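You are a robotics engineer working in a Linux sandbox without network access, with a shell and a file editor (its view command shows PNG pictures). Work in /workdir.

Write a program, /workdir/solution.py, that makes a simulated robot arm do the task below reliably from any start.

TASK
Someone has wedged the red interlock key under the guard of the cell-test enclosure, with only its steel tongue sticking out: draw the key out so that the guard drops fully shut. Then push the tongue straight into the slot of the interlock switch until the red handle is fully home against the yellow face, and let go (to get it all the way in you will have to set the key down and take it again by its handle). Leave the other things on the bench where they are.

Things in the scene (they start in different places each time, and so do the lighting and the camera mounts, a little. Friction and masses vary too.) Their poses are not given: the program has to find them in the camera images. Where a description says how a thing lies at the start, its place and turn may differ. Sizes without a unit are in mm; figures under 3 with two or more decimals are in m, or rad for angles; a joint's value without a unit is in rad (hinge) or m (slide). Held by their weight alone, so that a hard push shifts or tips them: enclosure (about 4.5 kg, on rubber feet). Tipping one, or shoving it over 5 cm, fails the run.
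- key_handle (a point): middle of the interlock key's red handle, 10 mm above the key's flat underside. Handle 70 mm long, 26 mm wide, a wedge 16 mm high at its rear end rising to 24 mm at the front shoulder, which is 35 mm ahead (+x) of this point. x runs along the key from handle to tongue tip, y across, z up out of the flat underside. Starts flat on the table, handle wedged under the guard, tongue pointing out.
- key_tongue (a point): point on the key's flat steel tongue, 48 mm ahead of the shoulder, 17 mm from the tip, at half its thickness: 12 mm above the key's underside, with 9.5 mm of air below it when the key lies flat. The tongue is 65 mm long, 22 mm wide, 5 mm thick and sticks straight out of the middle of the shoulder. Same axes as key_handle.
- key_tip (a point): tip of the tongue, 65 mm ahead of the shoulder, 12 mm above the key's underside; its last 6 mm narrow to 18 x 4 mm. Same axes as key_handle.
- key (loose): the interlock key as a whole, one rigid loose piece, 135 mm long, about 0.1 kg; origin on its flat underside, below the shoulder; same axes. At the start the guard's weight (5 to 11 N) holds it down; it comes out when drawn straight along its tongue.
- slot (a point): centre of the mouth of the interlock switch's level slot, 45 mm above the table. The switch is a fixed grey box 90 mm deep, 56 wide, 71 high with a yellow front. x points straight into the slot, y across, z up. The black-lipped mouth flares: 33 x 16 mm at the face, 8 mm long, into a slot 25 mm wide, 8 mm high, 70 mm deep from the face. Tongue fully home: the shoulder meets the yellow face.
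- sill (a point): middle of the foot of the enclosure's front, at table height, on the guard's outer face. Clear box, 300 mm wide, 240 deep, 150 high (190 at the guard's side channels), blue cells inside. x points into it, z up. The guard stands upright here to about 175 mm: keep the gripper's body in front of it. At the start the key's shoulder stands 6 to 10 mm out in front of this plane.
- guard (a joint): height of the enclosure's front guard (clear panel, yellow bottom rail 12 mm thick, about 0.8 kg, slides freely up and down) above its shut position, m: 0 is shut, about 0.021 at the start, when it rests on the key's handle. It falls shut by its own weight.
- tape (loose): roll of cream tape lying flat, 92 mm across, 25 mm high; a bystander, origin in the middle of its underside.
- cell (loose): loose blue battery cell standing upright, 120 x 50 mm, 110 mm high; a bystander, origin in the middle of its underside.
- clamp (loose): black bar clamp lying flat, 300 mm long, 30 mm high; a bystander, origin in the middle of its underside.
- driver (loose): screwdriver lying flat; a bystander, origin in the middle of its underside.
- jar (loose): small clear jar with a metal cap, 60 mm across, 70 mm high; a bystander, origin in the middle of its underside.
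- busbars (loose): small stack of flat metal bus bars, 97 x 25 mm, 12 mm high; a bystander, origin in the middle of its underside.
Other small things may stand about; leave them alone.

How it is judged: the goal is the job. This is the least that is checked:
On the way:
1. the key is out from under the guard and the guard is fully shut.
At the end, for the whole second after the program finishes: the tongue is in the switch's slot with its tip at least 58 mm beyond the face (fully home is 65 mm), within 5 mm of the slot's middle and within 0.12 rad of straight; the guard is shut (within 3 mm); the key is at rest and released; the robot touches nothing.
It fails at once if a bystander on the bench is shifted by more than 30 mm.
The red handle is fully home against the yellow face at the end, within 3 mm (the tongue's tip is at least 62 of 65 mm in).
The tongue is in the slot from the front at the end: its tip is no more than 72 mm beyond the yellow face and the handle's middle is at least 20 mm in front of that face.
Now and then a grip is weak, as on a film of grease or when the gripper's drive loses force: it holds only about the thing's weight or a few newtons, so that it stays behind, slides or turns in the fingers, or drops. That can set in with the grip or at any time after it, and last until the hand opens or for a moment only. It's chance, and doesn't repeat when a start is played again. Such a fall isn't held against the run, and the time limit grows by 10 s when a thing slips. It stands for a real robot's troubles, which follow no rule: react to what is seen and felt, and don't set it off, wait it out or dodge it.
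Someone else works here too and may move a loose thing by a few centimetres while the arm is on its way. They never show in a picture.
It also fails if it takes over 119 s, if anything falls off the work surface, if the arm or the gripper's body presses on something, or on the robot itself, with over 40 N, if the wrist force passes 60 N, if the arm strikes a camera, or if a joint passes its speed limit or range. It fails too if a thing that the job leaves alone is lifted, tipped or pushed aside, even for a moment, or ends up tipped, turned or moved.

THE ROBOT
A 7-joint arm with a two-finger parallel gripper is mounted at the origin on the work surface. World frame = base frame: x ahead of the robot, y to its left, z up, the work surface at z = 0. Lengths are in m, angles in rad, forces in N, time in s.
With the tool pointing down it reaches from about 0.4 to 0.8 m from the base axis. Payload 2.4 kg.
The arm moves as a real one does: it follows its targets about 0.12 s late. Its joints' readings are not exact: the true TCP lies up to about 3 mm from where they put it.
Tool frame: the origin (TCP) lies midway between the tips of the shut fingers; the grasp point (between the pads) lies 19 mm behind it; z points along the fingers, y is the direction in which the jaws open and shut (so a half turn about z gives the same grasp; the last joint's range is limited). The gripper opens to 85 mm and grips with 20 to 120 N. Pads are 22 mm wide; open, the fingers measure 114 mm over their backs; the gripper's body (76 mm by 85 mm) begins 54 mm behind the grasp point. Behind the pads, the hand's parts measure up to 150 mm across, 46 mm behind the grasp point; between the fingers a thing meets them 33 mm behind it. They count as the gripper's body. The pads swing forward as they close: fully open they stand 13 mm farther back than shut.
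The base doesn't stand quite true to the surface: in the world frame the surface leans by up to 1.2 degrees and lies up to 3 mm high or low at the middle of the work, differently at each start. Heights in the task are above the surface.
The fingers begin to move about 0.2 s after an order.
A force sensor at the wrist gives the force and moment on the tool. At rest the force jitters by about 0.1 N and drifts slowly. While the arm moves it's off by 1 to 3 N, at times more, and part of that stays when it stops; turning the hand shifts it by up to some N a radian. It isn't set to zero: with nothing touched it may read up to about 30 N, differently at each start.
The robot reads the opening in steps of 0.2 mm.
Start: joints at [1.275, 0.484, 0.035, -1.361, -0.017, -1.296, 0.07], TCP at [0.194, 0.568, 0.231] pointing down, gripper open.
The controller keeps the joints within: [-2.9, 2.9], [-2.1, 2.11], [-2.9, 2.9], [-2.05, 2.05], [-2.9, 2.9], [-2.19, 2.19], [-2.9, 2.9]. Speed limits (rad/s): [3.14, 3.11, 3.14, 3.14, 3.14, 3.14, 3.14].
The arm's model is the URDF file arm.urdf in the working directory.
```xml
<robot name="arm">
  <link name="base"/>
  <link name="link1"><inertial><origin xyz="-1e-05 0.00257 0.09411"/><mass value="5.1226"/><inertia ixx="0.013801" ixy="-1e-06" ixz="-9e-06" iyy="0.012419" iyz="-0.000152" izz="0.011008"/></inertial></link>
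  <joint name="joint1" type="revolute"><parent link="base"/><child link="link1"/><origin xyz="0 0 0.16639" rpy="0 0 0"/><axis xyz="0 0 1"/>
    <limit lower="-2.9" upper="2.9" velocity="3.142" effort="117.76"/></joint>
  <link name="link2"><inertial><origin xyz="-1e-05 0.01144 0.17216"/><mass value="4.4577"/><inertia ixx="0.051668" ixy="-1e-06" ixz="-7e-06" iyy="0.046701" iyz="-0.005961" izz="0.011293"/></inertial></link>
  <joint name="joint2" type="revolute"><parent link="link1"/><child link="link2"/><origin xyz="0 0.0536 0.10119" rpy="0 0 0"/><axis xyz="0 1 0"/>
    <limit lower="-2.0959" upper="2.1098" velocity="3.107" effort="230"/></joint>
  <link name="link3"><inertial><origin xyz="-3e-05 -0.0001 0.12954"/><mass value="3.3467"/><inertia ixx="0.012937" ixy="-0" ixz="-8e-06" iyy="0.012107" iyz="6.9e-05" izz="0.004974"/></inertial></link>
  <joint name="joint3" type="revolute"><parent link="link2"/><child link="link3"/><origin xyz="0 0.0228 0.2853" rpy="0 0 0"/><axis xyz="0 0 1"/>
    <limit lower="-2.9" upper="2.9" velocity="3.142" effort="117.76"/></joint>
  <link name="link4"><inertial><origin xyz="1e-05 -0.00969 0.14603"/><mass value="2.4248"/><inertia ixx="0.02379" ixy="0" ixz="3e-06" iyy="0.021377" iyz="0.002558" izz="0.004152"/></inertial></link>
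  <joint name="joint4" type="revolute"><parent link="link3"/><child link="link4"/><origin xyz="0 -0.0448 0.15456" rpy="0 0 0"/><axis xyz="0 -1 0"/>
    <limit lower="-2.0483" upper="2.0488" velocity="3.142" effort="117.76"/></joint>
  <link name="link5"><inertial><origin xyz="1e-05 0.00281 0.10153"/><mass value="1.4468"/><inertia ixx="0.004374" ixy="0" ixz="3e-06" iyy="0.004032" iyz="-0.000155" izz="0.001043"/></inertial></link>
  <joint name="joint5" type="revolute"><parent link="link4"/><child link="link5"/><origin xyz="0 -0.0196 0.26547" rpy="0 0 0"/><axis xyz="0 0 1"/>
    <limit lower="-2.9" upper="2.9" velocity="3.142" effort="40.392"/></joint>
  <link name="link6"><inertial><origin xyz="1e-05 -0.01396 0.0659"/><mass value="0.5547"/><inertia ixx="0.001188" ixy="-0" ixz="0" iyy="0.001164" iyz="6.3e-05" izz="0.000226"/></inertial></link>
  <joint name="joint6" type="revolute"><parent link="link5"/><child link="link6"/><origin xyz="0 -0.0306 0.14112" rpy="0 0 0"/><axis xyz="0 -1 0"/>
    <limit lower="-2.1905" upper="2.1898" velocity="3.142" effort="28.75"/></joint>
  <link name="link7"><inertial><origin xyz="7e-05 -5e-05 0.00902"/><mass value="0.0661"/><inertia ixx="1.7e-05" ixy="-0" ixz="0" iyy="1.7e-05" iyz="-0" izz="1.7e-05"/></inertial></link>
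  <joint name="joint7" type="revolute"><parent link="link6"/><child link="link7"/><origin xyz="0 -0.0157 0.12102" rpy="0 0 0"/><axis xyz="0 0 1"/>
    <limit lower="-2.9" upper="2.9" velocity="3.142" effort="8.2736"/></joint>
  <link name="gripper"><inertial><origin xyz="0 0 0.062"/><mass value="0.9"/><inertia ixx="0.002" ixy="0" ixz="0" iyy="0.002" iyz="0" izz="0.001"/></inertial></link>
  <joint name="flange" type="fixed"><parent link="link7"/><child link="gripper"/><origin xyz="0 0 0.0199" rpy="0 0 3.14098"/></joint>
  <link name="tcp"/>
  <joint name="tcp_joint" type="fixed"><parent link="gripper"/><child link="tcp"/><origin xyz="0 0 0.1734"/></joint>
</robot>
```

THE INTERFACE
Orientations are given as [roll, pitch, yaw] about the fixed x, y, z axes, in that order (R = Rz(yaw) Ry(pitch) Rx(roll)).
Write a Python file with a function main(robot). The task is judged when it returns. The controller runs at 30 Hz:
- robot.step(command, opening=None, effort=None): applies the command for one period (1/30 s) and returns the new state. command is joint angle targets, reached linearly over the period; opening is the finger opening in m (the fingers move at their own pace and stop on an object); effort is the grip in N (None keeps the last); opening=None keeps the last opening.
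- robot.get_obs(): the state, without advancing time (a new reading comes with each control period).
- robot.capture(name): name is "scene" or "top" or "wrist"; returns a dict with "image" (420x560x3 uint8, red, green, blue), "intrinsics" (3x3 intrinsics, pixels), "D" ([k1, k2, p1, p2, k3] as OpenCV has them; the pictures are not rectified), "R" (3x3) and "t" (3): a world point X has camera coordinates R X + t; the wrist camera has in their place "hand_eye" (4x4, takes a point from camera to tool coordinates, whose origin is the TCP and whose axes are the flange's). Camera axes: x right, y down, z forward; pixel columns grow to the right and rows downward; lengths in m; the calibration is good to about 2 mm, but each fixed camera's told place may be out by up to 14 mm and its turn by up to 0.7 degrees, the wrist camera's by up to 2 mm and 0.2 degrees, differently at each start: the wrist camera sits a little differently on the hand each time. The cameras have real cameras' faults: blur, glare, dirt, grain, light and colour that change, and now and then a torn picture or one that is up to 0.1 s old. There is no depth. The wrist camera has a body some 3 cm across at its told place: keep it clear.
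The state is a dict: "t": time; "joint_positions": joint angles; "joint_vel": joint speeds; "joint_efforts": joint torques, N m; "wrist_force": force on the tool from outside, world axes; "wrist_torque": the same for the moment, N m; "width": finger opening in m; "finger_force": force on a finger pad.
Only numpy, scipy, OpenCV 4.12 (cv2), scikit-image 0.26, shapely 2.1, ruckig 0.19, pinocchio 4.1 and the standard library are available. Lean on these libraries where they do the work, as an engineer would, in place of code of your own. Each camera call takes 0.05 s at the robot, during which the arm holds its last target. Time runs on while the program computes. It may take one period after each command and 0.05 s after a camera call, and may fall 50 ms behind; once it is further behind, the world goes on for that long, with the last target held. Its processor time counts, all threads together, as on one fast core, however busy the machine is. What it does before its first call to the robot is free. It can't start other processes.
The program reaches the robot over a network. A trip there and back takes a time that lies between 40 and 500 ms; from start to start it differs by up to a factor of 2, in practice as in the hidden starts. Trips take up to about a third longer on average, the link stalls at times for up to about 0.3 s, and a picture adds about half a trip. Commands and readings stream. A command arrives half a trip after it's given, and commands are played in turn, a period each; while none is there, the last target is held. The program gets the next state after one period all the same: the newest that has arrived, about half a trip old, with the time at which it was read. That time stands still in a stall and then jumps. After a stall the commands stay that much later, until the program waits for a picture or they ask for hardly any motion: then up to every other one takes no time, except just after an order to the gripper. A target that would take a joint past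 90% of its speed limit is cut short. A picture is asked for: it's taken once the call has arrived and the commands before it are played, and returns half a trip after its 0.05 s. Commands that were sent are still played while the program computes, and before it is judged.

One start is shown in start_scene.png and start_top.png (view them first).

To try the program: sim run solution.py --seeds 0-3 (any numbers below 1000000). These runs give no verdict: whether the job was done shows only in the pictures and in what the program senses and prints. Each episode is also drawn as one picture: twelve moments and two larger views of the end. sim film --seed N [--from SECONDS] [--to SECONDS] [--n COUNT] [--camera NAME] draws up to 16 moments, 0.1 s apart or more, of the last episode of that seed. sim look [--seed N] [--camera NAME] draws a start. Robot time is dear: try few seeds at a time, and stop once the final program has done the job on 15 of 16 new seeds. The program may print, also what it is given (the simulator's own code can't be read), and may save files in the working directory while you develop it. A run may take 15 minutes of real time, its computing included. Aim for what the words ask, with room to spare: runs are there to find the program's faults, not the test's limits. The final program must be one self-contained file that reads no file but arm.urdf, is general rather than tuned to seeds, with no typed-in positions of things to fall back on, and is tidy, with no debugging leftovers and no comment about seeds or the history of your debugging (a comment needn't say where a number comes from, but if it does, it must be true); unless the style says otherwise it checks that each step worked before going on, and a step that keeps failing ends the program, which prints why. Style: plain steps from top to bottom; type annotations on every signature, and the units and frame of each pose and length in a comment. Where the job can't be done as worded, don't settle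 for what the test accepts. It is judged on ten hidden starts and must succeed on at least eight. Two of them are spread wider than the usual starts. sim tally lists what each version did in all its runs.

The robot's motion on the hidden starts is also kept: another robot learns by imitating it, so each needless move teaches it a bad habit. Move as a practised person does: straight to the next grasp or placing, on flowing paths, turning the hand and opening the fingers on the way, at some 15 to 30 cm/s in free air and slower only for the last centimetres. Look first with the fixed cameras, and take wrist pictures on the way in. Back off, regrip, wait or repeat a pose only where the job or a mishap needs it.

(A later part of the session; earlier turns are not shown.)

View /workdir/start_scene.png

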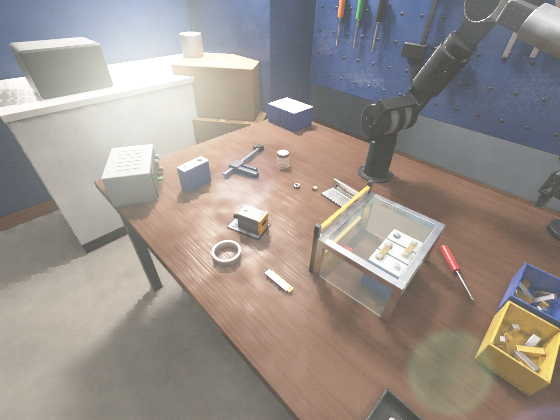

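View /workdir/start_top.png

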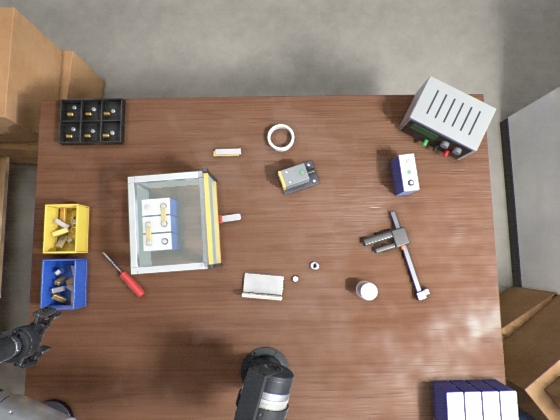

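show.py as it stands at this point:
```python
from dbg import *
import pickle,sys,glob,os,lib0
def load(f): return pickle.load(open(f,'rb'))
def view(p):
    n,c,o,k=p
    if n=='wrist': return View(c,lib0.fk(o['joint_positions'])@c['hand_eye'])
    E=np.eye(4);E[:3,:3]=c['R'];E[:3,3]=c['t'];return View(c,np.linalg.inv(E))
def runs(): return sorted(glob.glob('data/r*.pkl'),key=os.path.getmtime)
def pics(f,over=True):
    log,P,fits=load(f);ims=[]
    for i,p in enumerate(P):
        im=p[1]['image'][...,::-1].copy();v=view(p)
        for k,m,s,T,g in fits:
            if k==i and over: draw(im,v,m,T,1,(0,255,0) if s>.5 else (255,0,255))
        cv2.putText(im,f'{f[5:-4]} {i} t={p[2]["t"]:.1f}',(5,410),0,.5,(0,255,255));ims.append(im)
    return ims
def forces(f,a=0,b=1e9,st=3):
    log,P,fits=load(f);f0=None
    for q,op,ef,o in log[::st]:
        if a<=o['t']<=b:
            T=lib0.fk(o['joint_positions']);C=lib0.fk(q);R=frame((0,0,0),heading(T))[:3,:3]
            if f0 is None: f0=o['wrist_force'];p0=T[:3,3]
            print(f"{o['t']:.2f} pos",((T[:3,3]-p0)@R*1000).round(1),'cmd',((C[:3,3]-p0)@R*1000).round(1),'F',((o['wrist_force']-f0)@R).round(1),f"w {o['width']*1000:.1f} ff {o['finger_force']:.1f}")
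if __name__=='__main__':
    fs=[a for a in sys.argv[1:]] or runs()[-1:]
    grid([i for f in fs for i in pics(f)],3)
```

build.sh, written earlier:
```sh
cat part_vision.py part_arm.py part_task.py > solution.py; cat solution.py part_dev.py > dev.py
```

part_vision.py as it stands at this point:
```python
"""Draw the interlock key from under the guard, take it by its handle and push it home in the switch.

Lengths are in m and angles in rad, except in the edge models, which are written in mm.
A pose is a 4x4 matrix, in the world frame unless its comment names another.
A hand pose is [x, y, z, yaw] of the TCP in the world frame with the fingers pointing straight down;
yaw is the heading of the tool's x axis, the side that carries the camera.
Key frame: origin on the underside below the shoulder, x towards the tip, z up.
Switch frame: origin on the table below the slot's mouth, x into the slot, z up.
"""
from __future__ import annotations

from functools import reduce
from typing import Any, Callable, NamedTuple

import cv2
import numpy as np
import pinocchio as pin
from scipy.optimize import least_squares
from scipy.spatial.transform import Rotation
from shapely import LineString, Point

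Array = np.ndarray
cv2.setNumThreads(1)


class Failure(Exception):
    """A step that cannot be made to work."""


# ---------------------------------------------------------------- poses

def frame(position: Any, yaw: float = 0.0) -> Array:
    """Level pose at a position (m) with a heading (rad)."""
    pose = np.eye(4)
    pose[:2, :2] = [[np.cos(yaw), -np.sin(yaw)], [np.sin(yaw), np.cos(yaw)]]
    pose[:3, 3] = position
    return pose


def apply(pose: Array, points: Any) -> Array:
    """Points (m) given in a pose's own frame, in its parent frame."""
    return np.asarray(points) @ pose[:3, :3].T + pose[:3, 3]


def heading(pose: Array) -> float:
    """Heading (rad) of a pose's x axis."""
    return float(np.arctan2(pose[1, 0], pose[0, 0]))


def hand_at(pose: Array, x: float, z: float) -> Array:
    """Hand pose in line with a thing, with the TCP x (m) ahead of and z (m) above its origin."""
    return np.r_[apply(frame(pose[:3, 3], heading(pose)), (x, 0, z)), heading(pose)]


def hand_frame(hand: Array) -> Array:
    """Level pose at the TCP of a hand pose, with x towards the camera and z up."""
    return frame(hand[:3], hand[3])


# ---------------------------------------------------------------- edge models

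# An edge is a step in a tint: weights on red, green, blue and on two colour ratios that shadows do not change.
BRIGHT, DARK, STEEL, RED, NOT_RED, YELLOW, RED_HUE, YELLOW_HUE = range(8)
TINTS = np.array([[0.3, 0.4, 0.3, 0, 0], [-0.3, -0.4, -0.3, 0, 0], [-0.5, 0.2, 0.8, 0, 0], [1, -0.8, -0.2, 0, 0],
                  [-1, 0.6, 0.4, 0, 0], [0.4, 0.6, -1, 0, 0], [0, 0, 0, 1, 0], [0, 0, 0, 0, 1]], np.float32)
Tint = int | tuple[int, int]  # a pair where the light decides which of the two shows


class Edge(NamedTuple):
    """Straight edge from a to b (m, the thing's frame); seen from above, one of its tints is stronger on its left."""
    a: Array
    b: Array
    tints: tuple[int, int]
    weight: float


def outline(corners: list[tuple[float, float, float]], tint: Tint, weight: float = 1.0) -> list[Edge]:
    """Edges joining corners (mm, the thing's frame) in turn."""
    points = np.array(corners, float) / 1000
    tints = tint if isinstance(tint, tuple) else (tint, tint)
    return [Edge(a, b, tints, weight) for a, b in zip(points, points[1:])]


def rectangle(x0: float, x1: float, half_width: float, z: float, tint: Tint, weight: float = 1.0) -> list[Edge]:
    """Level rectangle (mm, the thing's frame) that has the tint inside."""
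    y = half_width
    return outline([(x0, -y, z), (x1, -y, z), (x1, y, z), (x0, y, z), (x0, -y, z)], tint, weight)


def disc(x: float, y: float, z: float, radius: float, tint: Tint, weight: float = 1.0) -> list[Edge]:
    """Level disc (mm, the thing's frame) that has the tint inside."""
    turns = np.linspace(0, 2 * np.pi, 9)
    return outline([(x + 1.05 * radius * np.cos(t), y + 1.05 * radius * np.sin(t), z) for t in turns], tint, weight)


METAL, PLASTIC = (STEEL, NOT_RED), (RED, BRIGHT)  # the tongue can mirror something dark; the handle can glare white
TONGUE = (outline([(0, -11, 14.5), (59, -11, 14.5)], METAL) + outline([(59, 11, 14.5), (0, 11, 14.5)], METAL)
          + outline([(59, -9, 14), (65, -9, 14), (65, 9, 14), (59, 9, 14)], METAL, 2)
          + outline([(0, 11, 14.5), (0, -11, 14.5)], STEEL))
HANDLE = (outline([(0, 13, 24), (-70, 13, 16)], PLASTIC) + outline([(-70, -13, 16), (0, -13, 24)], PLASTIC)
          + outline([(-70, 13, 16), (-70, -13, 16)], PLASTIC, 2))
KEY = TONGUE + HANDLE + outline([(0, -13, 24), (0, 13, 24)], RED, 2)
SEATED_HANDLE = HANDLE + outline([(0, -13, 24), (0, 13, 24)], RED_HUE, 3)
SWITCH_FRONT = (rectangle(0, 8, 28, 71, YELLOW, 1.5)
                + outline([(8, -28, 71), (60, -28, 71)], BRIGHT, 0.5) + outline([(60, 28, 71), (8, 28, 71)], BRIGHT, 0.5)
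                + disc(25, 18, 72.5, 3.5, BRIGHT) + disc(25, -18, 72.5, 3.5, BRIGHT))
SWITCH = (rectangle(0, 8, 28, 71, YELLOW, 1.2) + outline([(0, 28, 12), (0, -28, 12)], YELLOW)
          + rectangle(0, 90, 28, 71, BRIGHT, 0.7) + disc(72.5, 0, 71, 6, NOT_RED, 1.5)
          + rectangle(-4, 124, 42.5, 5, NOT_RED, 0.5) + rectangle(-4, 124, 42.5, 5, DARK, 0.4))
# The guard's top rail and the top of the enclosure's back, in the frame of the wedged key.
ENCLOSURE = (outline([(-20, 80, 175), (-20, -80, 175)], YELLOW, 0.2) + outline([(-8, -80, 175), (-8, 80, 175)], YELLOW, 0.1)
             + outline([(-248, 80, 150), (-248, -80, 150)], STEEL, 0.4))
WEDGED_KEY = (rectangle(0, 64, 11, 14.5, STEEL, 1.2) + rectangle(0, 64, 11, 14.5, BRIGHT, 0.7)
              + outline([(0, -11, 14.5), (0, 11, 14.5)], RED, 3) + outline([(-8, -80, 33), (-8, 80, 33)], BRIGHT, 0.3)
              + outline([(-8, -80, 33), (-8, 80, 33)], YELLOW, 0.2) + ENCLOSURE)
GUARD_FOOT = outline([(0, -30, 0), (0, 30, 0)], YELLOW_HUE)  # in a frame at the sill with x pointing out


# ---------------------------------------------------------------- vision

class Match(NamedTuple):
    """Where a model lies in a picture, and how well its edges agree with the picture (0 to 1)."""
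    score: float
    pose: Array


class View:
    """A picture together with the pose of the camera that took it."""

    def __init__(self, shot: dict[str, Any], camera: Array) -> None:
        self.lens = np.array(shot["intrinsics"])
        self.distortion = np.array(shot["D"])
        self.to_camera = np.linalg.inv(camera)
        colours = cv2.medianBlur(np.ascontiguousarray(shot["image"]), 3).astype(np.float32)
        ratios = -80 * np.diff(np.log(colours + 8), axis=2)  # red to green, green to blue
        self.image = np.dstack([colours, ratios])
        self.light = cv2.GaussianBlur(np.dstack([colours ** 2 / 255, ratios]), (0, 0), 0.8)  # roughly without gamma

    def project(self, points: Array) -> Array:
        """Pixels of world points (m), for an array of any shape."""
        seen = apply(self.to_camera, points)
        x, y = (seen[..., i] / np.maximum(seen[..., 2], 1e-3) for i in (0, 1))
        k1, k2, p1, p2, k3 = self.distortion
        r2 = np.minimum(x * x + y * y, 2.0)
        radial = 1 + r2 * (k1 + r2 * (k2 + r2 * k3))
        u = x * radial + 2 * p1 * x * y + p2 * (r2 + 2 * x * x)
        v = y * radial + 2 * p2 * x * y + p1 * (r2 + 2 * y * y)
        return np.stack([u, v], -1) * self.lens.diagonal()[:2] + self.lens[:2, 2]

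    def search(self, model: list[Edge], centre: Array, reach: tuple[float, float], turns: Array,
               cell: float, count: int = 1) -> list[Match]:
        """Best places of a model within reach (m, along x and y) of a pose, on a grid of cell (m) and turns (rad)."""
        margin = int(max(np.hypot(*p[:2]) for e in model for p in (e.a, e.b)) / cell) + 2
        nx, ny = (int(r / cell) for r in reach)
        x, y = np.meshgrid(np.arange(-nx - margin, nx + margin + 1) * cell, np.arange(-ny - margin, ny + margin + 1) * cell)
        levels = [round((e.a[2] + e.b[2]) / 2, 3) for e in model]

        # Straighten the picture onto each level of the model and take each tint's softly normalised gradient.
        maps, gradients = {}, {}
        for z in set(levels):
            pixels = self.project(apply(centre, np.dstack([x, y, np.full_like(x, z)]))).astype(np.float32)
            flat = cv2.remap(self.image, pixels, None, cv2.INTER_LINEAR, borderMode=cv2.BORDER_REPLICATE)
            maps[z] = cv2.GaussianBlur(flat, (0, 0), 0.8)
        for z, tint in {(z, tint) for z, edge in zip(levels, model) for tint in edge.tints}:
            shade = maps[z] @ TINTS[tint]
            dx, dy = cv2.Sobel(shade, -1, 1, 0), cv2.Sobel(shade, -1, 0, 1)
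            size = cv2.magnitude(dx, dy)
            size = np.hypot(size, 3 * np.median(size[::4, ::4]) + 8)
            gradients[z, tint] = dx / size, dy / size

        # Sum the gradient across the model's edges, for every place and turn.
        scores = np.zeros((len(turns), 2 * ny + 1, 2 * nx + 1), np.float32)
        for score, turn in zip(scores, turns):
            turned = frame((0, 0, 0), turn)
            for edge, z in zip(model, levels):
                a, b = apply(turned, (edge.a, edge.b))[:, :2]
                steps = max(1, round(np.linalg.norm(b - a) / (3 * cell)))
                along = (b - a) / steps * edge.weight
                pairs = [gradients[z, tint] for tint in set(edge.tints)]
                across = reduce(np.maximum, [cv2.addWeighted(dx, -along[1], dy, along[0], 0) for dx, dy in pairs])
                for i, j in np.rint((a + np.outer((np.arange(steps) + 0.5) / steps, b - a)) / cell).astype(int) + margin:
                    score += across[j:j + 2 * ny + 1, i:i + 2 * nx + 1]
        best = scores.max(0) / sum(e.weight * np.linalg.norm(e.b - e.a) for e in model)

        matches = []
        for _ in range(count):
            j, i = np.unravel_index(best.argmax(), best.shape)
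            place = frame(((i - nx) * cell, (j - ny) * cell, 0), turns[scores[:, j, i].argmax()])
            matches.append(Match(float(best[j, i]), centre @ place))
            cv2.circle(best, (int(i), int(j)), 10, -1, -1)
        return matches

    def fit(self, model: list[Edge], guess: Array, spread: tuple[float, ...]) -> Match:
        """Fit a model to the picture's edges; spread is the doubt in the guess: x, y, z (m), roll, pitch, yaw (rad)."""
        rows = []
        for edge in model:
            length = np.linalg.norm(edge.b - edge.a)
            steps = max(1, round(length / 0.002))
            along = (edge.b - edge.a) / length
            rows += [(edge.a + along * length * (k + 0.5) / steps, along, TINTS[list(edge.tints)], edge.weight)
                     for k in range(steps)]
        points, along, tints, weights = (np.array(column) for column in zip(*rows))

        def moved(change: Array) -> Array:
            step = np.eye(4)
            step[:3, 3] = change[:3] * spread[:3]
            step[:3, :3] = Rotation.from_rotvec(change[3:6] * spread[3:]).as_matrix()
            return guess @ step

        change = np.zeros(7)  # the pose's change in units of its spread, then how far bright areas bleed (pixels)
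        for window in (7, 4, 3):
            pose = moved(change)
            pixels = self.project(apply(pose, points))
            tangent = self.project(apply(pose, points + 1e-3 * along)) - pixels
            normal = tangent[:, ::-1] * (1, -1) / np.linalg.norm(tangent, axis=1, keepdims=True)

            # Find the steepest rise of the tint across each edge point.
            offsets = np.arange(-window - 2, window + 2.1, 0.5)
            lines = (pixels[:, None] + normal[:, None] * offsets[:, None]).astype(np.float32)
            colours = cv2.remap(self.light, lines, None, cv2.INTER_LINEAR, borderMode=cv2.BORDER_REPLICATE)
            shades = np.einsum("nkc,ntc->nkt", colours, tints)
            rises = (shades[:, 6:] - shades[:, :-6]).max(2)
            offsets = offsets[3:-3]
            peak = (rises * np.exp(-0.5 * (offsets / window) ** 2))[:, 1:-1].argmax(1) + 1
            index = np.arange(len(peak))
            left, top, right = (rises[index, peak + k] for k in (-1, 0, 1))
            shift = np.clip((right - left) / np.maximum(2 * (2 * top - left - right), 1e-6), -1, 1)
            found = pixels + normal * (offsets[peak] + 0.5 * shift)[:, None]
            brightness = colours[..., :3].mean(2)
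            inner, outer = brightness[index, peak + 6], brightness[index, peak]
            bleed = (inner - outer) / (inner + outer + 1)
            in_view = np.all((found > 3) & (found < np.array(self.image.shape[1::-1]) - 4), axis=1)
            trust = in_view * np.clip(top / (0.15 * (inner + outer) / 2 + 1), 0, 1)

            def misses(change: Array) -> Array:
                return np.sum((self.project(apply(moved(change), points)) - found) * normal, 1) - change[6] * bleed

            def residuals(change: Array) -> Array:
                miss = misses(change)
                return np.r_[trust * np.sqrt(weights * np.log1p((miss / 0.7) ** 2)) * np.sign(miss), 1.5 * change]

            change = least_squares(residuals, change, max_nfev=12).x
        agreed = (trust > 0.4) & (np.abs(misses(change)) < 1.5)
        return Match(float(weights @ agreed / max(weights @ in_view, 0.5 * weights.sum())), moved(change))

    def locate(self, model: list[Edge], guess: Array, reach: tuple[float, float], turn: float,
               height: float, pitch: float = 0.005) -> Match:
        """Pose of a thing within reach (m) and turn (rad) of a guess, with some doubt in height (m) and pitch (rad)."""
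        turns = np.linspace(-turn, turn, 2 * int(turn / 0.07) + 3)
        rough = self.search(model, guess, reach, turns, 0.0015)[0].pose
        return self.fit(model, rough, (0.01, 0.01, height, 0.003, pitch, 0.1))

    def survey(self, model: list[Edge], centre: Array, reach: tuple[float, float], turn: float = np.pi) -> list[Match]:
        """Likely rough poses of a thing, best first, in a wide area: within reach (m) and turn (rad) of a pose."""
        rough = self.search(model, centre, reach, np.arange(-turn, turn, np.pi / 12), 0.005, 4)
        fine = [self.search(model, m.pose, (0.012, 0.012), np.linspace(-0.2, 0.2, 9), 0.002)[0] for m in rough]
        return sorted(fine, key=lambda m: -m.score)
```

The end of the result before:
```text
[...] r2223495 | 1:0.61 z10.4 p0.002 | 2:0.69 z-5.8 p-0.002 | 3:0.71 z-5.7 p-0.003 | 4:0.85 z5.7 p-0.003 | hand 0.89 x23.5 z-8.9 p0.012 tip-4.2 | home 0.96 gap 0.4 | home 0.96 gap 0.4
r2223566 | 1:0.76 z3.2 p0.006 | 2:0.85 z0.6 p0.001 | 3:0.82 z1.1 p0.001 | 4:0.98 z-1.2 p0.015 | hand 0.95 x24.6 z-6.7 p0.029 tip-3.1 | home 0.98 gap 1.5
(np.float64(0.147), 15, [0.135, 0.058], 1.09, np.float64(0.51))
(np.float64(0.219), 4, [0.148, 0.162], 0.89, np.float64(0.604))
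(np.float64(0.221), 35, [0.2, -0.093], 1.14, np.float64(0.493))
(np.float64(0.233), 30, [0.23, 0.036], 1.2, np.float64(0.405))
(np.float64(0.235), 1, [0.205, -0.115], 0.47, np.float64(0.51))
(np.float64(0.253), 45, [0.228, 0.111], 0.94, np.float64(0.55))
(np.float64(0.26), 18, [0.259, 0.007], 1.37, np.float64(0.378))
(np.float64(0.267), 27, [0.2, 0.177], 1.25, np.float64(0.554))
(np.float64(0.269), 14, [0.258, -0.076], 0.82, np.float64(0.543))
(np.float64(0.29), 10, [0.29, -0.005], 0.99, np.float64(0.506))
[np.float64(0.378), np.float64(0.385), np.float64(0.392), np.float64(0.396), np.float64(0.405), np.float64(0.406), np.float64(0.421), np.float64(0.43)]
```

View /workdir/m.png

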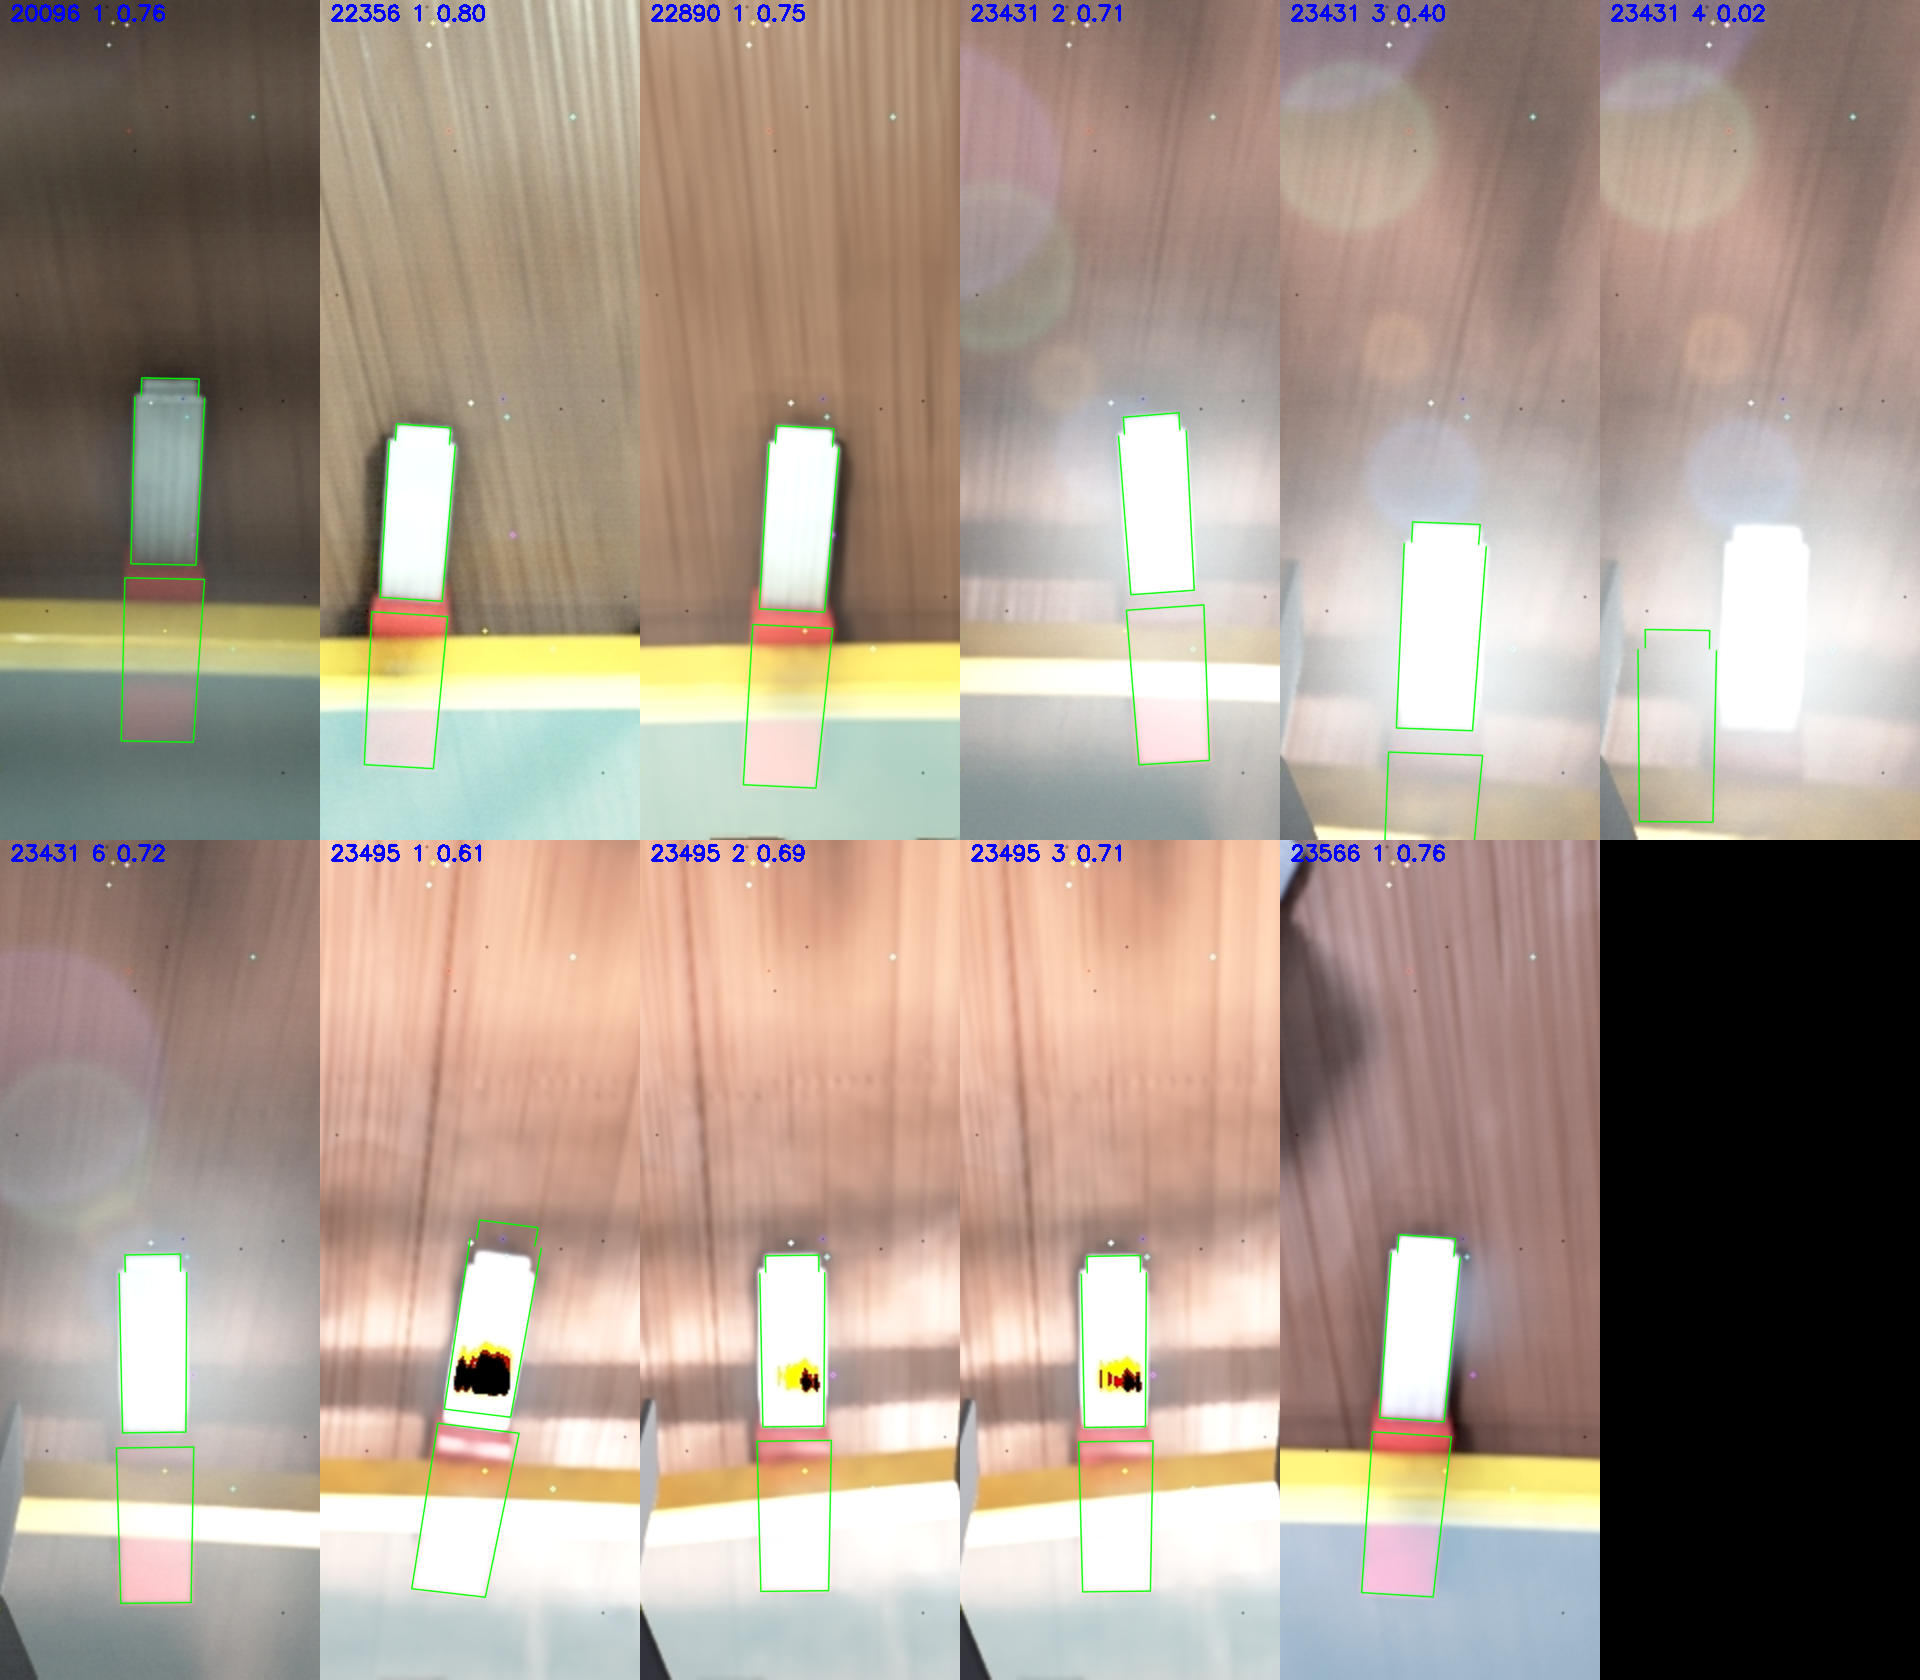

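```bash
cd /workdir; python - <<'E'
s=open('part_vision.py').read()
a=s.index('METAL, PLASTIC');b=s.index('SWITCH_FRONT =')
s=s[:a]+'''PLASTIC = RED, BRIGHT  # the handle can glare white
TONGUE = (outline([(0, -11, 14.5), (59, -11, 14.5)], STEEL) + outline([(59, 11, 14.5), (0, 11, 14.5)], STEEL)
          + outline([(59, -9, 14), (65, -9, 14), (65, 9, 14), (59, 9, 14)], STEEL, 3)
          + outline([(0, 11, 14.5), (0, -11, 14.5)], STEEL, 2))
HANDLE = (outline([(0, 13, 24), (-70, 13, 16)], PLASTIC, 0.7) + outline([(-70, -13, 16), (0, -13, 24)], PLASTIC, 0.7)
          + outline([(-70, 13, 16), (-70, -13, 16)], PLASTIC, 2.5))
KEY = TONGUE + HANDLE + outline([(0, -13, 24), (0, 13, 24)], RED)
SEATED_HANDLE = HANDLE + outline([(0, -13, 24), (0, 13, 24)], RED_HUE, 3)
'''+s[b:]
s=s.replace("cell: float, count: int = 1)","cell: float, count: int = 1, apart: int = 2)").replace("(int(i), int(j)), 10, -1, -1)","(int(i), int(j)), apart, -1, -1)").replace("0.005, 4)","0.005, 4, 10)")
s=s.replace('''        """Best places of a model within reach (m, along x and y) of a pose, on a grid of cell (m) and turns (rad)."""''','''        """Best places of a model, some cells apart, on a grid of cell (m) and turns (rad) within reach (m) of a pose."""''')
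s=s.replace("np.zeros(7)  # the pose's change in units of its spread, then how far bright areas bleed (pixels)","np.zeros(8)  # the pose's change in units of its spread, then how far bright and clipped areas bleed")
s=s.replace("bleed = (inner - outer) / (inner + outer + 1)","bleed = np.c_[(inner - outer) / (inner + outer + 1), 2.0 * (inner > 240) - 2.0 * (outer > 240)]  # pixels").replace("change[6] * bleed","bleed @ change[6:]")
s=s.replace('''        rough = self.search(model, guess, reach, turns, 0.0015)[0].pose
        return self.fit(model, rough, (0.01, 0.01, height, 0.003, pitch, 0.1))''','''        spread = 0.01, 0.01, height, 0.003, pitch, 0.1
        fits = [self.fit(model, rough.pose, spread) for rough in self.search(model, guess, reach, turns, 0.0015, 3)]
        return max(fits, key=lambda m: m.score)''')
open('part_vision.py','w').write(s)
E
sh build.sh; time python t5.py; cat > t7.py <<'E'
from show import *
import time
log,P,fits=load('data/r2223495.pkl');v=view(P[4]);g=frame((.483,.06,0),-1.6)
t=time.time();ms=v.search(KEY,g,(.07,.045),np.linspace(-.3,.3,11),.0015,3);print(time.time()-t)
for m in ms:
    t=time.time();r=v.fit(KEY,m.pose,(.01,.01,.004,.003,.005,.1));print(round(m.score,2),sh(m.pose),round(r.score,2),sh(r.pose),time.time()-t)
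E
python t7.py
```

View /workdir/m.png

```text
r2215383
r2219152
r2219564 | 1:0.89 z2.4 p0.006 | 2:0.97 z0.9 p0.010 | hand 0.85 x24.3 z-5.0 p0.013 tip-0.3 | home 0.96 gap 0.2
r2220096 | 1:0.86 z3.2 p0.005 | 2:1.00 z1.1 p0.014 | hand 0.97 x23.6 z-7.7 p0.028 tip-4.0 | home 1.00 gap 1.0 | home 1.00 gap 0.9 | home 1.00 gap 0.9 | home 1.00 gap 1.0
r2222316 | 1:0.92 z6.4 p0.008 | 2:0.96 z4.1 p0.011 | hand 0.99 x24.0 z-5.9 p0.030 tip-2.4 | home 1.00 gap 0.8
r2222356 | 1:0.87 z-4.8 p0.002 | 2:0.92 z-5.2 p0.007 | hand 1.00 x24.3 z-6.9 p0.020 tip-2.7 | home 1.00 gap 0.7
r2222890 | 1:0.85 z8.2 p0.006 | 2:0.90 z4.0 p0.008 | hand 0.94 x22.9 z-9.4 p0.034 tip-6.2 | home 0.95 gap 1.6
r2223431 | 2:0.83 z-1.0 p0.001 | 3:0.62 z-2.5 p-0.001 | 4:0.52 z-2.1 p-0.001 | 6:0.83 z-1.0 p0.001 | 7:0.97 z-1.9 p0.006 | hand 0.96 x23.9 z-6.3 p0.016 tip-1.9 | home 0.98 gap 0.7 | home 1.00 gap 0.8
r2223495 | 1:0.82 z-8.6 p-0.002 | 2:0.81 z-5.7 p-0.000 | 3:0.81 z-7.0 p-0.001 | 4:0.91 z-5.8 p0.001 | hand 0.90 x23.4 z-8.9 p0.015 tip-4.4 | home 0.97 gap 0.4 | home 0.97 gap 0.3
r2223566 | 1:0.84 z3.5 p0.005 | 2:0.88 z0.9 p0.001 | 3:0.86 z2.1 p0.003 | 4:0.97 z-0.7 p0.011 | hand 0.95 x24.7 z-6.6 p0.029 tip-3.0 | home 0.98 gap 1.3
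0.05417895317077637
0.85 [482.9  55.5   0. ] [-1.6  0.   0. ] 0.9 [483.2  59.4  -5.9] [-1.608  0.     0.   ] 0.11896848678588867
0.77 [484.5  58.5   0. ] [-1.6  0.   0. ] 0.91 [483.2  59.4  -5.9] [-1.608  0.     0.   ] 0.11480021476745605
0.63 [479.9  57.1   0. ] [-1.54  0.    0.  ] 0.91 [483.2  59.4  -5.9] [-1.608  0.    -0.   ] 0.14646244049072266

real	0m17.682s
user	0m17.718s
sys	0m0.453s
```

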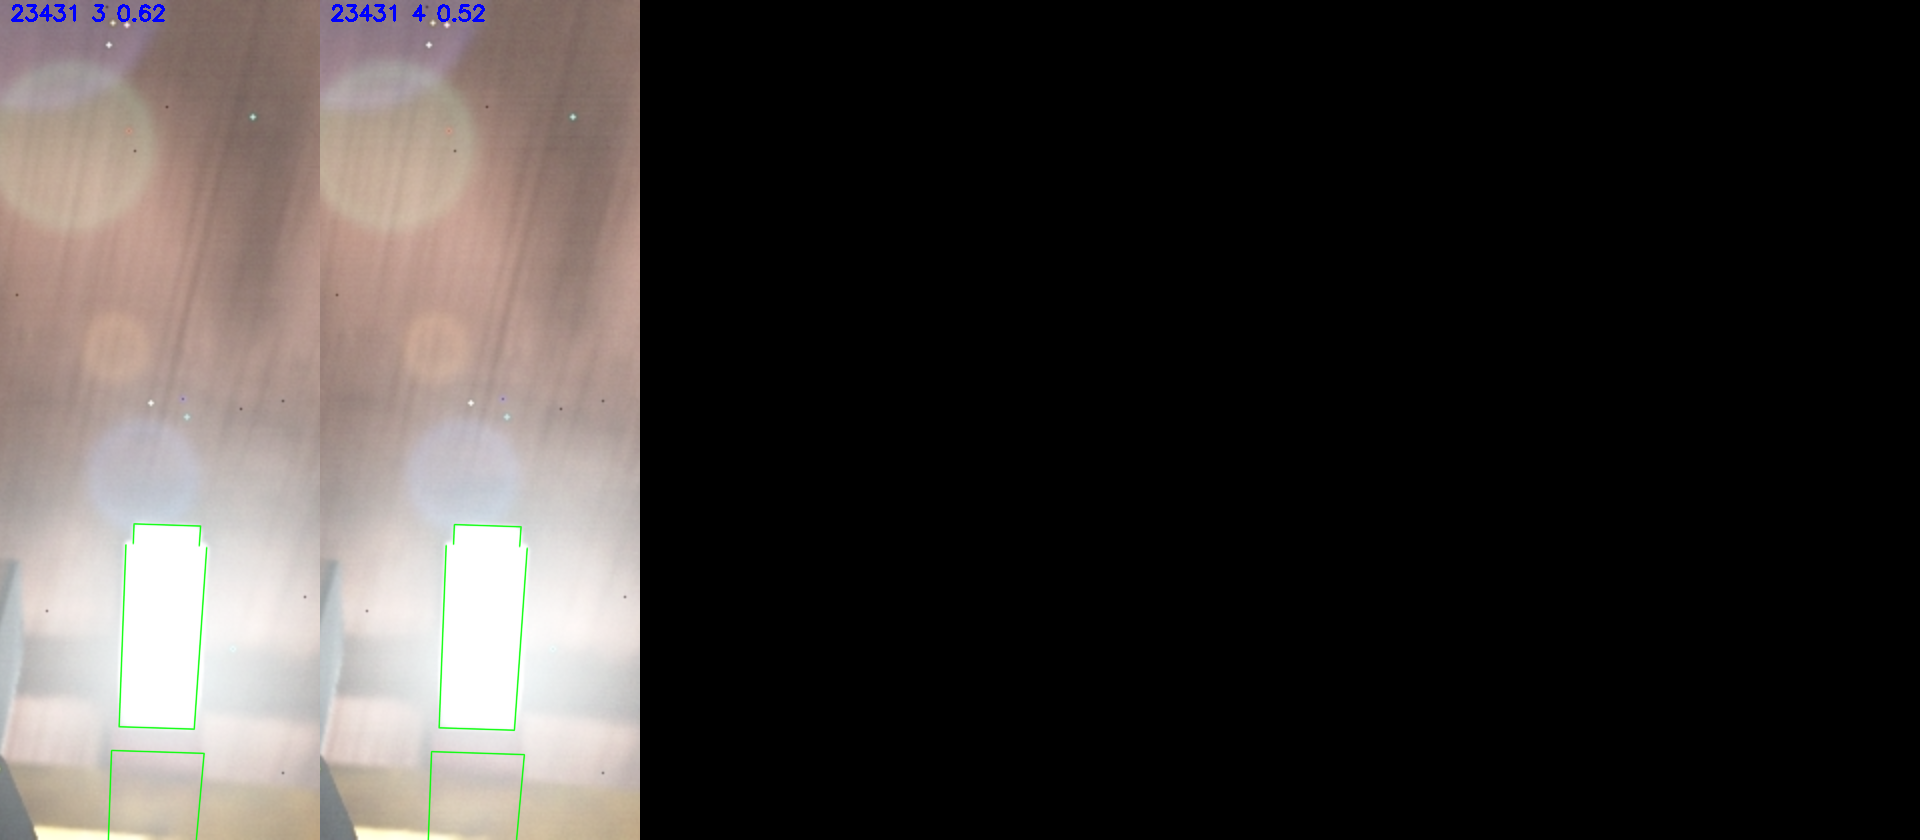

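```bash
cd /workdir; python - <<'E'
s=open('part_vision.py').read()
a=s.index('            def misses(change');b=s.index('        return Match(float(weights @ agreed')
s=s[:a]+'''            # Solve for the change that closes the misses, discounting stray edges.
            slopes = [np.sum((self.project(apply(moved(change + 0.01 * unit), points)) - pixels) * normal, 1) / 0.01
                      for unit in np.eye(8)[:6]]
            design = np.column_stack(slopes + [-bleed])
            wanted = np.sum((found - pixels) * normal, 1) + design[:, :6] @ change[:6]
            for tolerance in (window, 2.0, 1.0, 0.7, 0.7, 0.7):  # pixels
                pull = weights * trust ** 2 / (tolerance ** 2 + (design @ change - wanted) ** 2)
                change = np.linalg.solve(design.T * pull @ design + 2 * np.eye(8), design.T @ (pull * wanted))
        agreed = (trust > 0.4) & (np.abs(design @ change - wanted) < 1.5)
'''+s[b:]
s=s.replace("from scipy.optimize import least_squares\n","")
open('part_vision.py','w').write(s)
E
sh build.sh; python t5.py; python t7.py; cat > t8.py <<'E'
from show import *
# per-edge offsets (mm, + = outward) with the pose level
rows={'table':[],'hand':[]}
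for f in runs()[2:]:
    log,P,fits=load(f)
    for k,m,s,T,g in fits:
        if len(m)!=10 or s<.9 or P[k][0]!='wrist': continue
        v=view(P[k]);T=v.fit(KEY,frame(T[:3,3],heading(T)),(.005,.005,.005,1e-4,1e-4,.05)).pose;r=[]
        for e in KEY:
            u=np.linspace(.15,.85,20)[:,None];d=(e.b-e.a)/np.linalg.norm(e.b-e.a);n=np.array([d[1],-d[0],0]);o=np.arange(-3,3.01,.1)
            X=(e.a+u*(e.b-e.a))[:,None]+o[None,:,None]*n/1000;c=cv2.remap(v.light,v.project(apply(T,X)).astype(np.float32),None,cv2.INTER_LINEAR).mean(0)
            pr=np.max([(c[:-8]-c[8:])@TINTS[t] for t in e.tints],0);r.append(o[4:-4][pr.argmax()])
        rows['hand' if T[2,3]>.05 else 'table'].append(r)
for e in KEY: print((e.a*1e3).round(),(e.b*1e3).round())
for k in rows: print(k);print(np.round(rows[k],1));print(np.median(rows[k],0).round(2))
E
python t8.py
```

```text
r2215383
r2219152
r2219564 | 1:0.89 z2.3 p0.006 | 2:0.97 z0.9 p0.010 | hand 0.84 x24.3 z-4.9 p0.013 tip-0.3 | home 0.96 gap 0.2
r2220096 | 1:0.85 z3.1 p0.006 | 2:1.00 z1.0 p0.015 | hand 0.95 x23.6 z-7.7 p0.028 tip-4.0 | home 1.00 gap 1.0 | home 1.00 gap 1.0 | home 1.00 gap 0.9 | home 1.00 gap 1.0
r2222316 | 1:0.93 z6.2 p0.008 | 2:0.98 z4.0 p0.012 | hand 0.99 x23.9 z-6.0 p0.031 tip-2.5 | home 1.00 gap 0.8
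r2222356 | 1:0.87 z-4.9 p0.003 | 2:0.94 z-5.4 p0.008 | hand 1.00 x24.3 z-6.9 p0.020 tip-2.7 | home 1.00 gap 0.7
r2222890 | 1:0.85 z8.1 p0.007 | 2:0.91 z3.9 p0.010 | hand 0.94 x22.9 z-9.4 p0.034 tip-6.1 | home 0.95 gap 1.6
r2223431 | 2:0.83 z-0.9 p0.001 | 3:0.62 z-1.8 p-0.001 | 4:0.52 z-2.9 p-0.001 | 6:0.83 z-1.1 p0.001 | 7:0.93 z-2.1 p0.006 | hand 0.96 x23.9 z-6.3 p0.016 tip-1.8 | home 0.98 gap 0.7 | home 1.00 gap 0.8
r2223495 | 1:0.80 z-8.2 p-0.003 | 2:0.82 z-6.3 p-0.000 | 3:0.82 z-6.8 p-0.001 | 4:0.91 z-5.8 p0.001 | hand 0.87 x23.4 z-8.9 p0.015 tip-4.4 | home 0.97 gap 0.4 | home 0.97 gap 0.3
r2223566 | 1:0.84 z3.3 p0.006 | 2:0.88 z0.9 p0.001 | 3:0.86 z1.9 p0.003 | 4:0.97 z-0.9 p0.013 | hand 0.95 x24.7 z-6.7 p0.030 tip-3.2 | home 0.98 gap 1.3
0.07747888565063477
0.85 [482.9  55.5   0. ] [-1.6  0.   0. ] 0.9 [483.2  59.5  -6. ] [-1.608e+00 -1.000e-03  0.000e+00] 0.02446579933166504
0.77 [484.5  58.5   0. ] [-1.6  0.   0. ] 0.91 [483.2  59.4  -5.9] [-1.608e+00  1.000e-03  0.000e+00] 0.02464914321899414
0.63 [479.9  57.1   0. ] [-1.54  0.    0.  ] 0.91 [483.2  59.5  -6.1] [-1.608  0.     0.   ] 0.022114992141723633
[  0. -11.  14.] [ 59. -11.  14.]
[59. 11. 14.] [ 0. 11. 14.]
[59. -9. 14.] [65. -9. 14.]
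[65. -9. 14.] [65.  9. 14.]
[65.  9. 14.] [59.  9. 14.]
[ 0. 11. 14.] [  0. -11.  14.]
[ 0. 13. 24.] [-70.  13.  16.]
[-70. -13.  16.] [  0. -13.  24.]
[-70.  13.  16.] [-70. -13.  16.]
[  0. -13.  24.] [ 0. 13. 24.]
table
[[-0.2  0.1 -0.2  0.  -0.3 -0.9 -0.1 -0.1  0.2  0.4]
 [-0.5 -0.4 -0.5 -0.5 -0.4 -0.9 -0.3 -0.3 -0.3  0.8]
 [ 0.2  0.2  0.3 -0.1  0.2 -0.9  0.   0.1  0.1  1.1]
 [ 0.6  0.5 -0.2  0.   0.  -0.2 -0.4 -0.6  0.1  0.8]
 [-0.2 -0.1 -0.1 -0.2  0.  -1.  -0.1 -0.1 -0.1  1.4]]
[-0.2  0.1 -0.2 -0.1  0.  -0.9 -0.1 -0.1  0.1  0.8]
hand
[[-0.3 -0.5 -0.7 -0.3 -1.  -0.3 -0.8 -1.1 -0.1  0. ]
 [-0.3 -0.4 -0.5 -0.2 -0.7 -1.  -0.3 -0.1  0.3  0.9]
 [-0.1 -0.2 -0.3 -0.1 -0.4 -1.2 -0.3 -0.2 -0.2  1.2]
 [-0.2 -0.3 -0.2 -0.3 -0.4 -0.8 -0.3 -0.3  0.2  0.7]
 [-0.3 -0.3 -0.5 -0.3 -0.5 -1.1 -0.4 -0.4 -0.1  0.2]
 [-0.2 -0.4 -0.5 -0.2 -0.5 -0.6 -0.7 -0.7 -0.1  0.4]
 [-0.4 -0.5 -0.4 -2.  -0.8 -0.2 -0.6 -0.5  0.1  2.6]]
[-0.3 -0.4 -0.5 -0.3 -0.5 -0.8 -0.4 -0.4 -0.1  0.7]
```

```bash
cd /workdir; cat > ins.py <<'E'
from show import *
def ins(f):
    log,P,fits=load(f)
    hs=[(k,T) for k,m,s,T,g in fits if len(m)==10 and T[2,3]>.05]
    for k,T in hs:
        sw=[S for kk,m,s,S,g in fits if len(m)==22 and kk==k]
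        if not sw: continue
        sw=sw[-1];H=lib0.fk(P[k][2]['joint_positions']);h=np.linalg.inv(frame(H[:3,3],heading(H)))@T;f0=P[k][2]['wrist_force'];rows=[]
        for q,op,ef,o in log[P[k][3]:]:
            if not .023<o['width']<.028: break
            H=lib0.fk(o['joint_positions']);tip=apply(np.linalg.inv(sw)@frame(H[:3,3],heading(H))@h,TIP)*1e3;rows.append(np.r_[tip,(o['wrist_force']-f0)@sw[:3,:3]])
        r=np.array(rows)
        if len(r)<30: continue
        r=r[r[:,2]<52];print(f[5:-4],'tipz',round(apply(h,TIP)[2]*1e3-6.5,1),' '.join(str(r[(r[:,0]>a)&(r[:,0]<b),3:].mean(0).round(1)) for a,b in((2,10),(10,25),(25,45),(45,62)) if ((r[:,0]>a)&(r[:,0]<b)).any()),'end',r[-2].round(1))
if __name__=='__main__':
    for f in sys.argv[1:] or runs()[2:]: ins(f)
E
python ins.py
```

```text
r2219564 tipz -0.3 [-0.1  0.2 -0. ] [ 0.1 -0.1 -0.1] [ 0.2 -0.2 -0.1] [ 0.   0.1 -0.3] end [ 65.2   0.   43.3 -10.5  -0.2   3.6]
r2220096 tipz -3.4 [ 0.3  0.2 -0.2] [-0.   0.4  0. ] [0.5 0.1 0.1] [0.  0.5 0. ] end [ 64.1  -0.2  42.1 -11.8  -1.1   3.3]
r2222316 tipz -1.7 [ 0.  -0.  -0.3] [-0.  -0.3 -0.9] [-0.1 -0.3 -1.1] [ 0.2 -0.3 -0.1] end [ 64.4  -1.   42.3 -12.6   0.7   1.8]
r2222356 tipz -2.4 [-0.1 -0.1  0. ] [-0.3 -0.3  0.2] [-0.   0.   0.5] [-0.1 -0.2  0.3] end [ 64.5   0.   42.8 -10.9   0.1   5.1]
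r2222890 tipz -2.2 [-2.3 -0.1  3. ] [-2.2 -0.1  5. ] [-1.1 -0.   6.6] [-2.2 -0.4  9.9] end [ 64.7   0.2  45.3 -15.   -0.8  20.1]
r2223431 tipz -2.1 [-0.1  0.2 -0.3] [-0.2  0.3 -0.1] [-0.3 -0.2 -0.1] [-0.5 -0.1 -0.2] end [64.7 -0.  42.3 -9.3 -1.4  2.5]
r2223495 tipz -5.4 [0.2 0.1 0.1] [-0.9  0.1 -2.6] [-0.9  0.2 -3.8] [-0.1  0.1 -0.6] end [68.5 -0.2 41.6 -0.  -0.2  0.3]
r2223566 tipz -3.1 [-0.1  0.   0. ] [-0.2 -0.4  0. ] [-0.3  0.1  0. ] [-0.1 -0.2  0.3] end [ 65.1  -0.3  42.2 -12.3   0.4   8.1]
```

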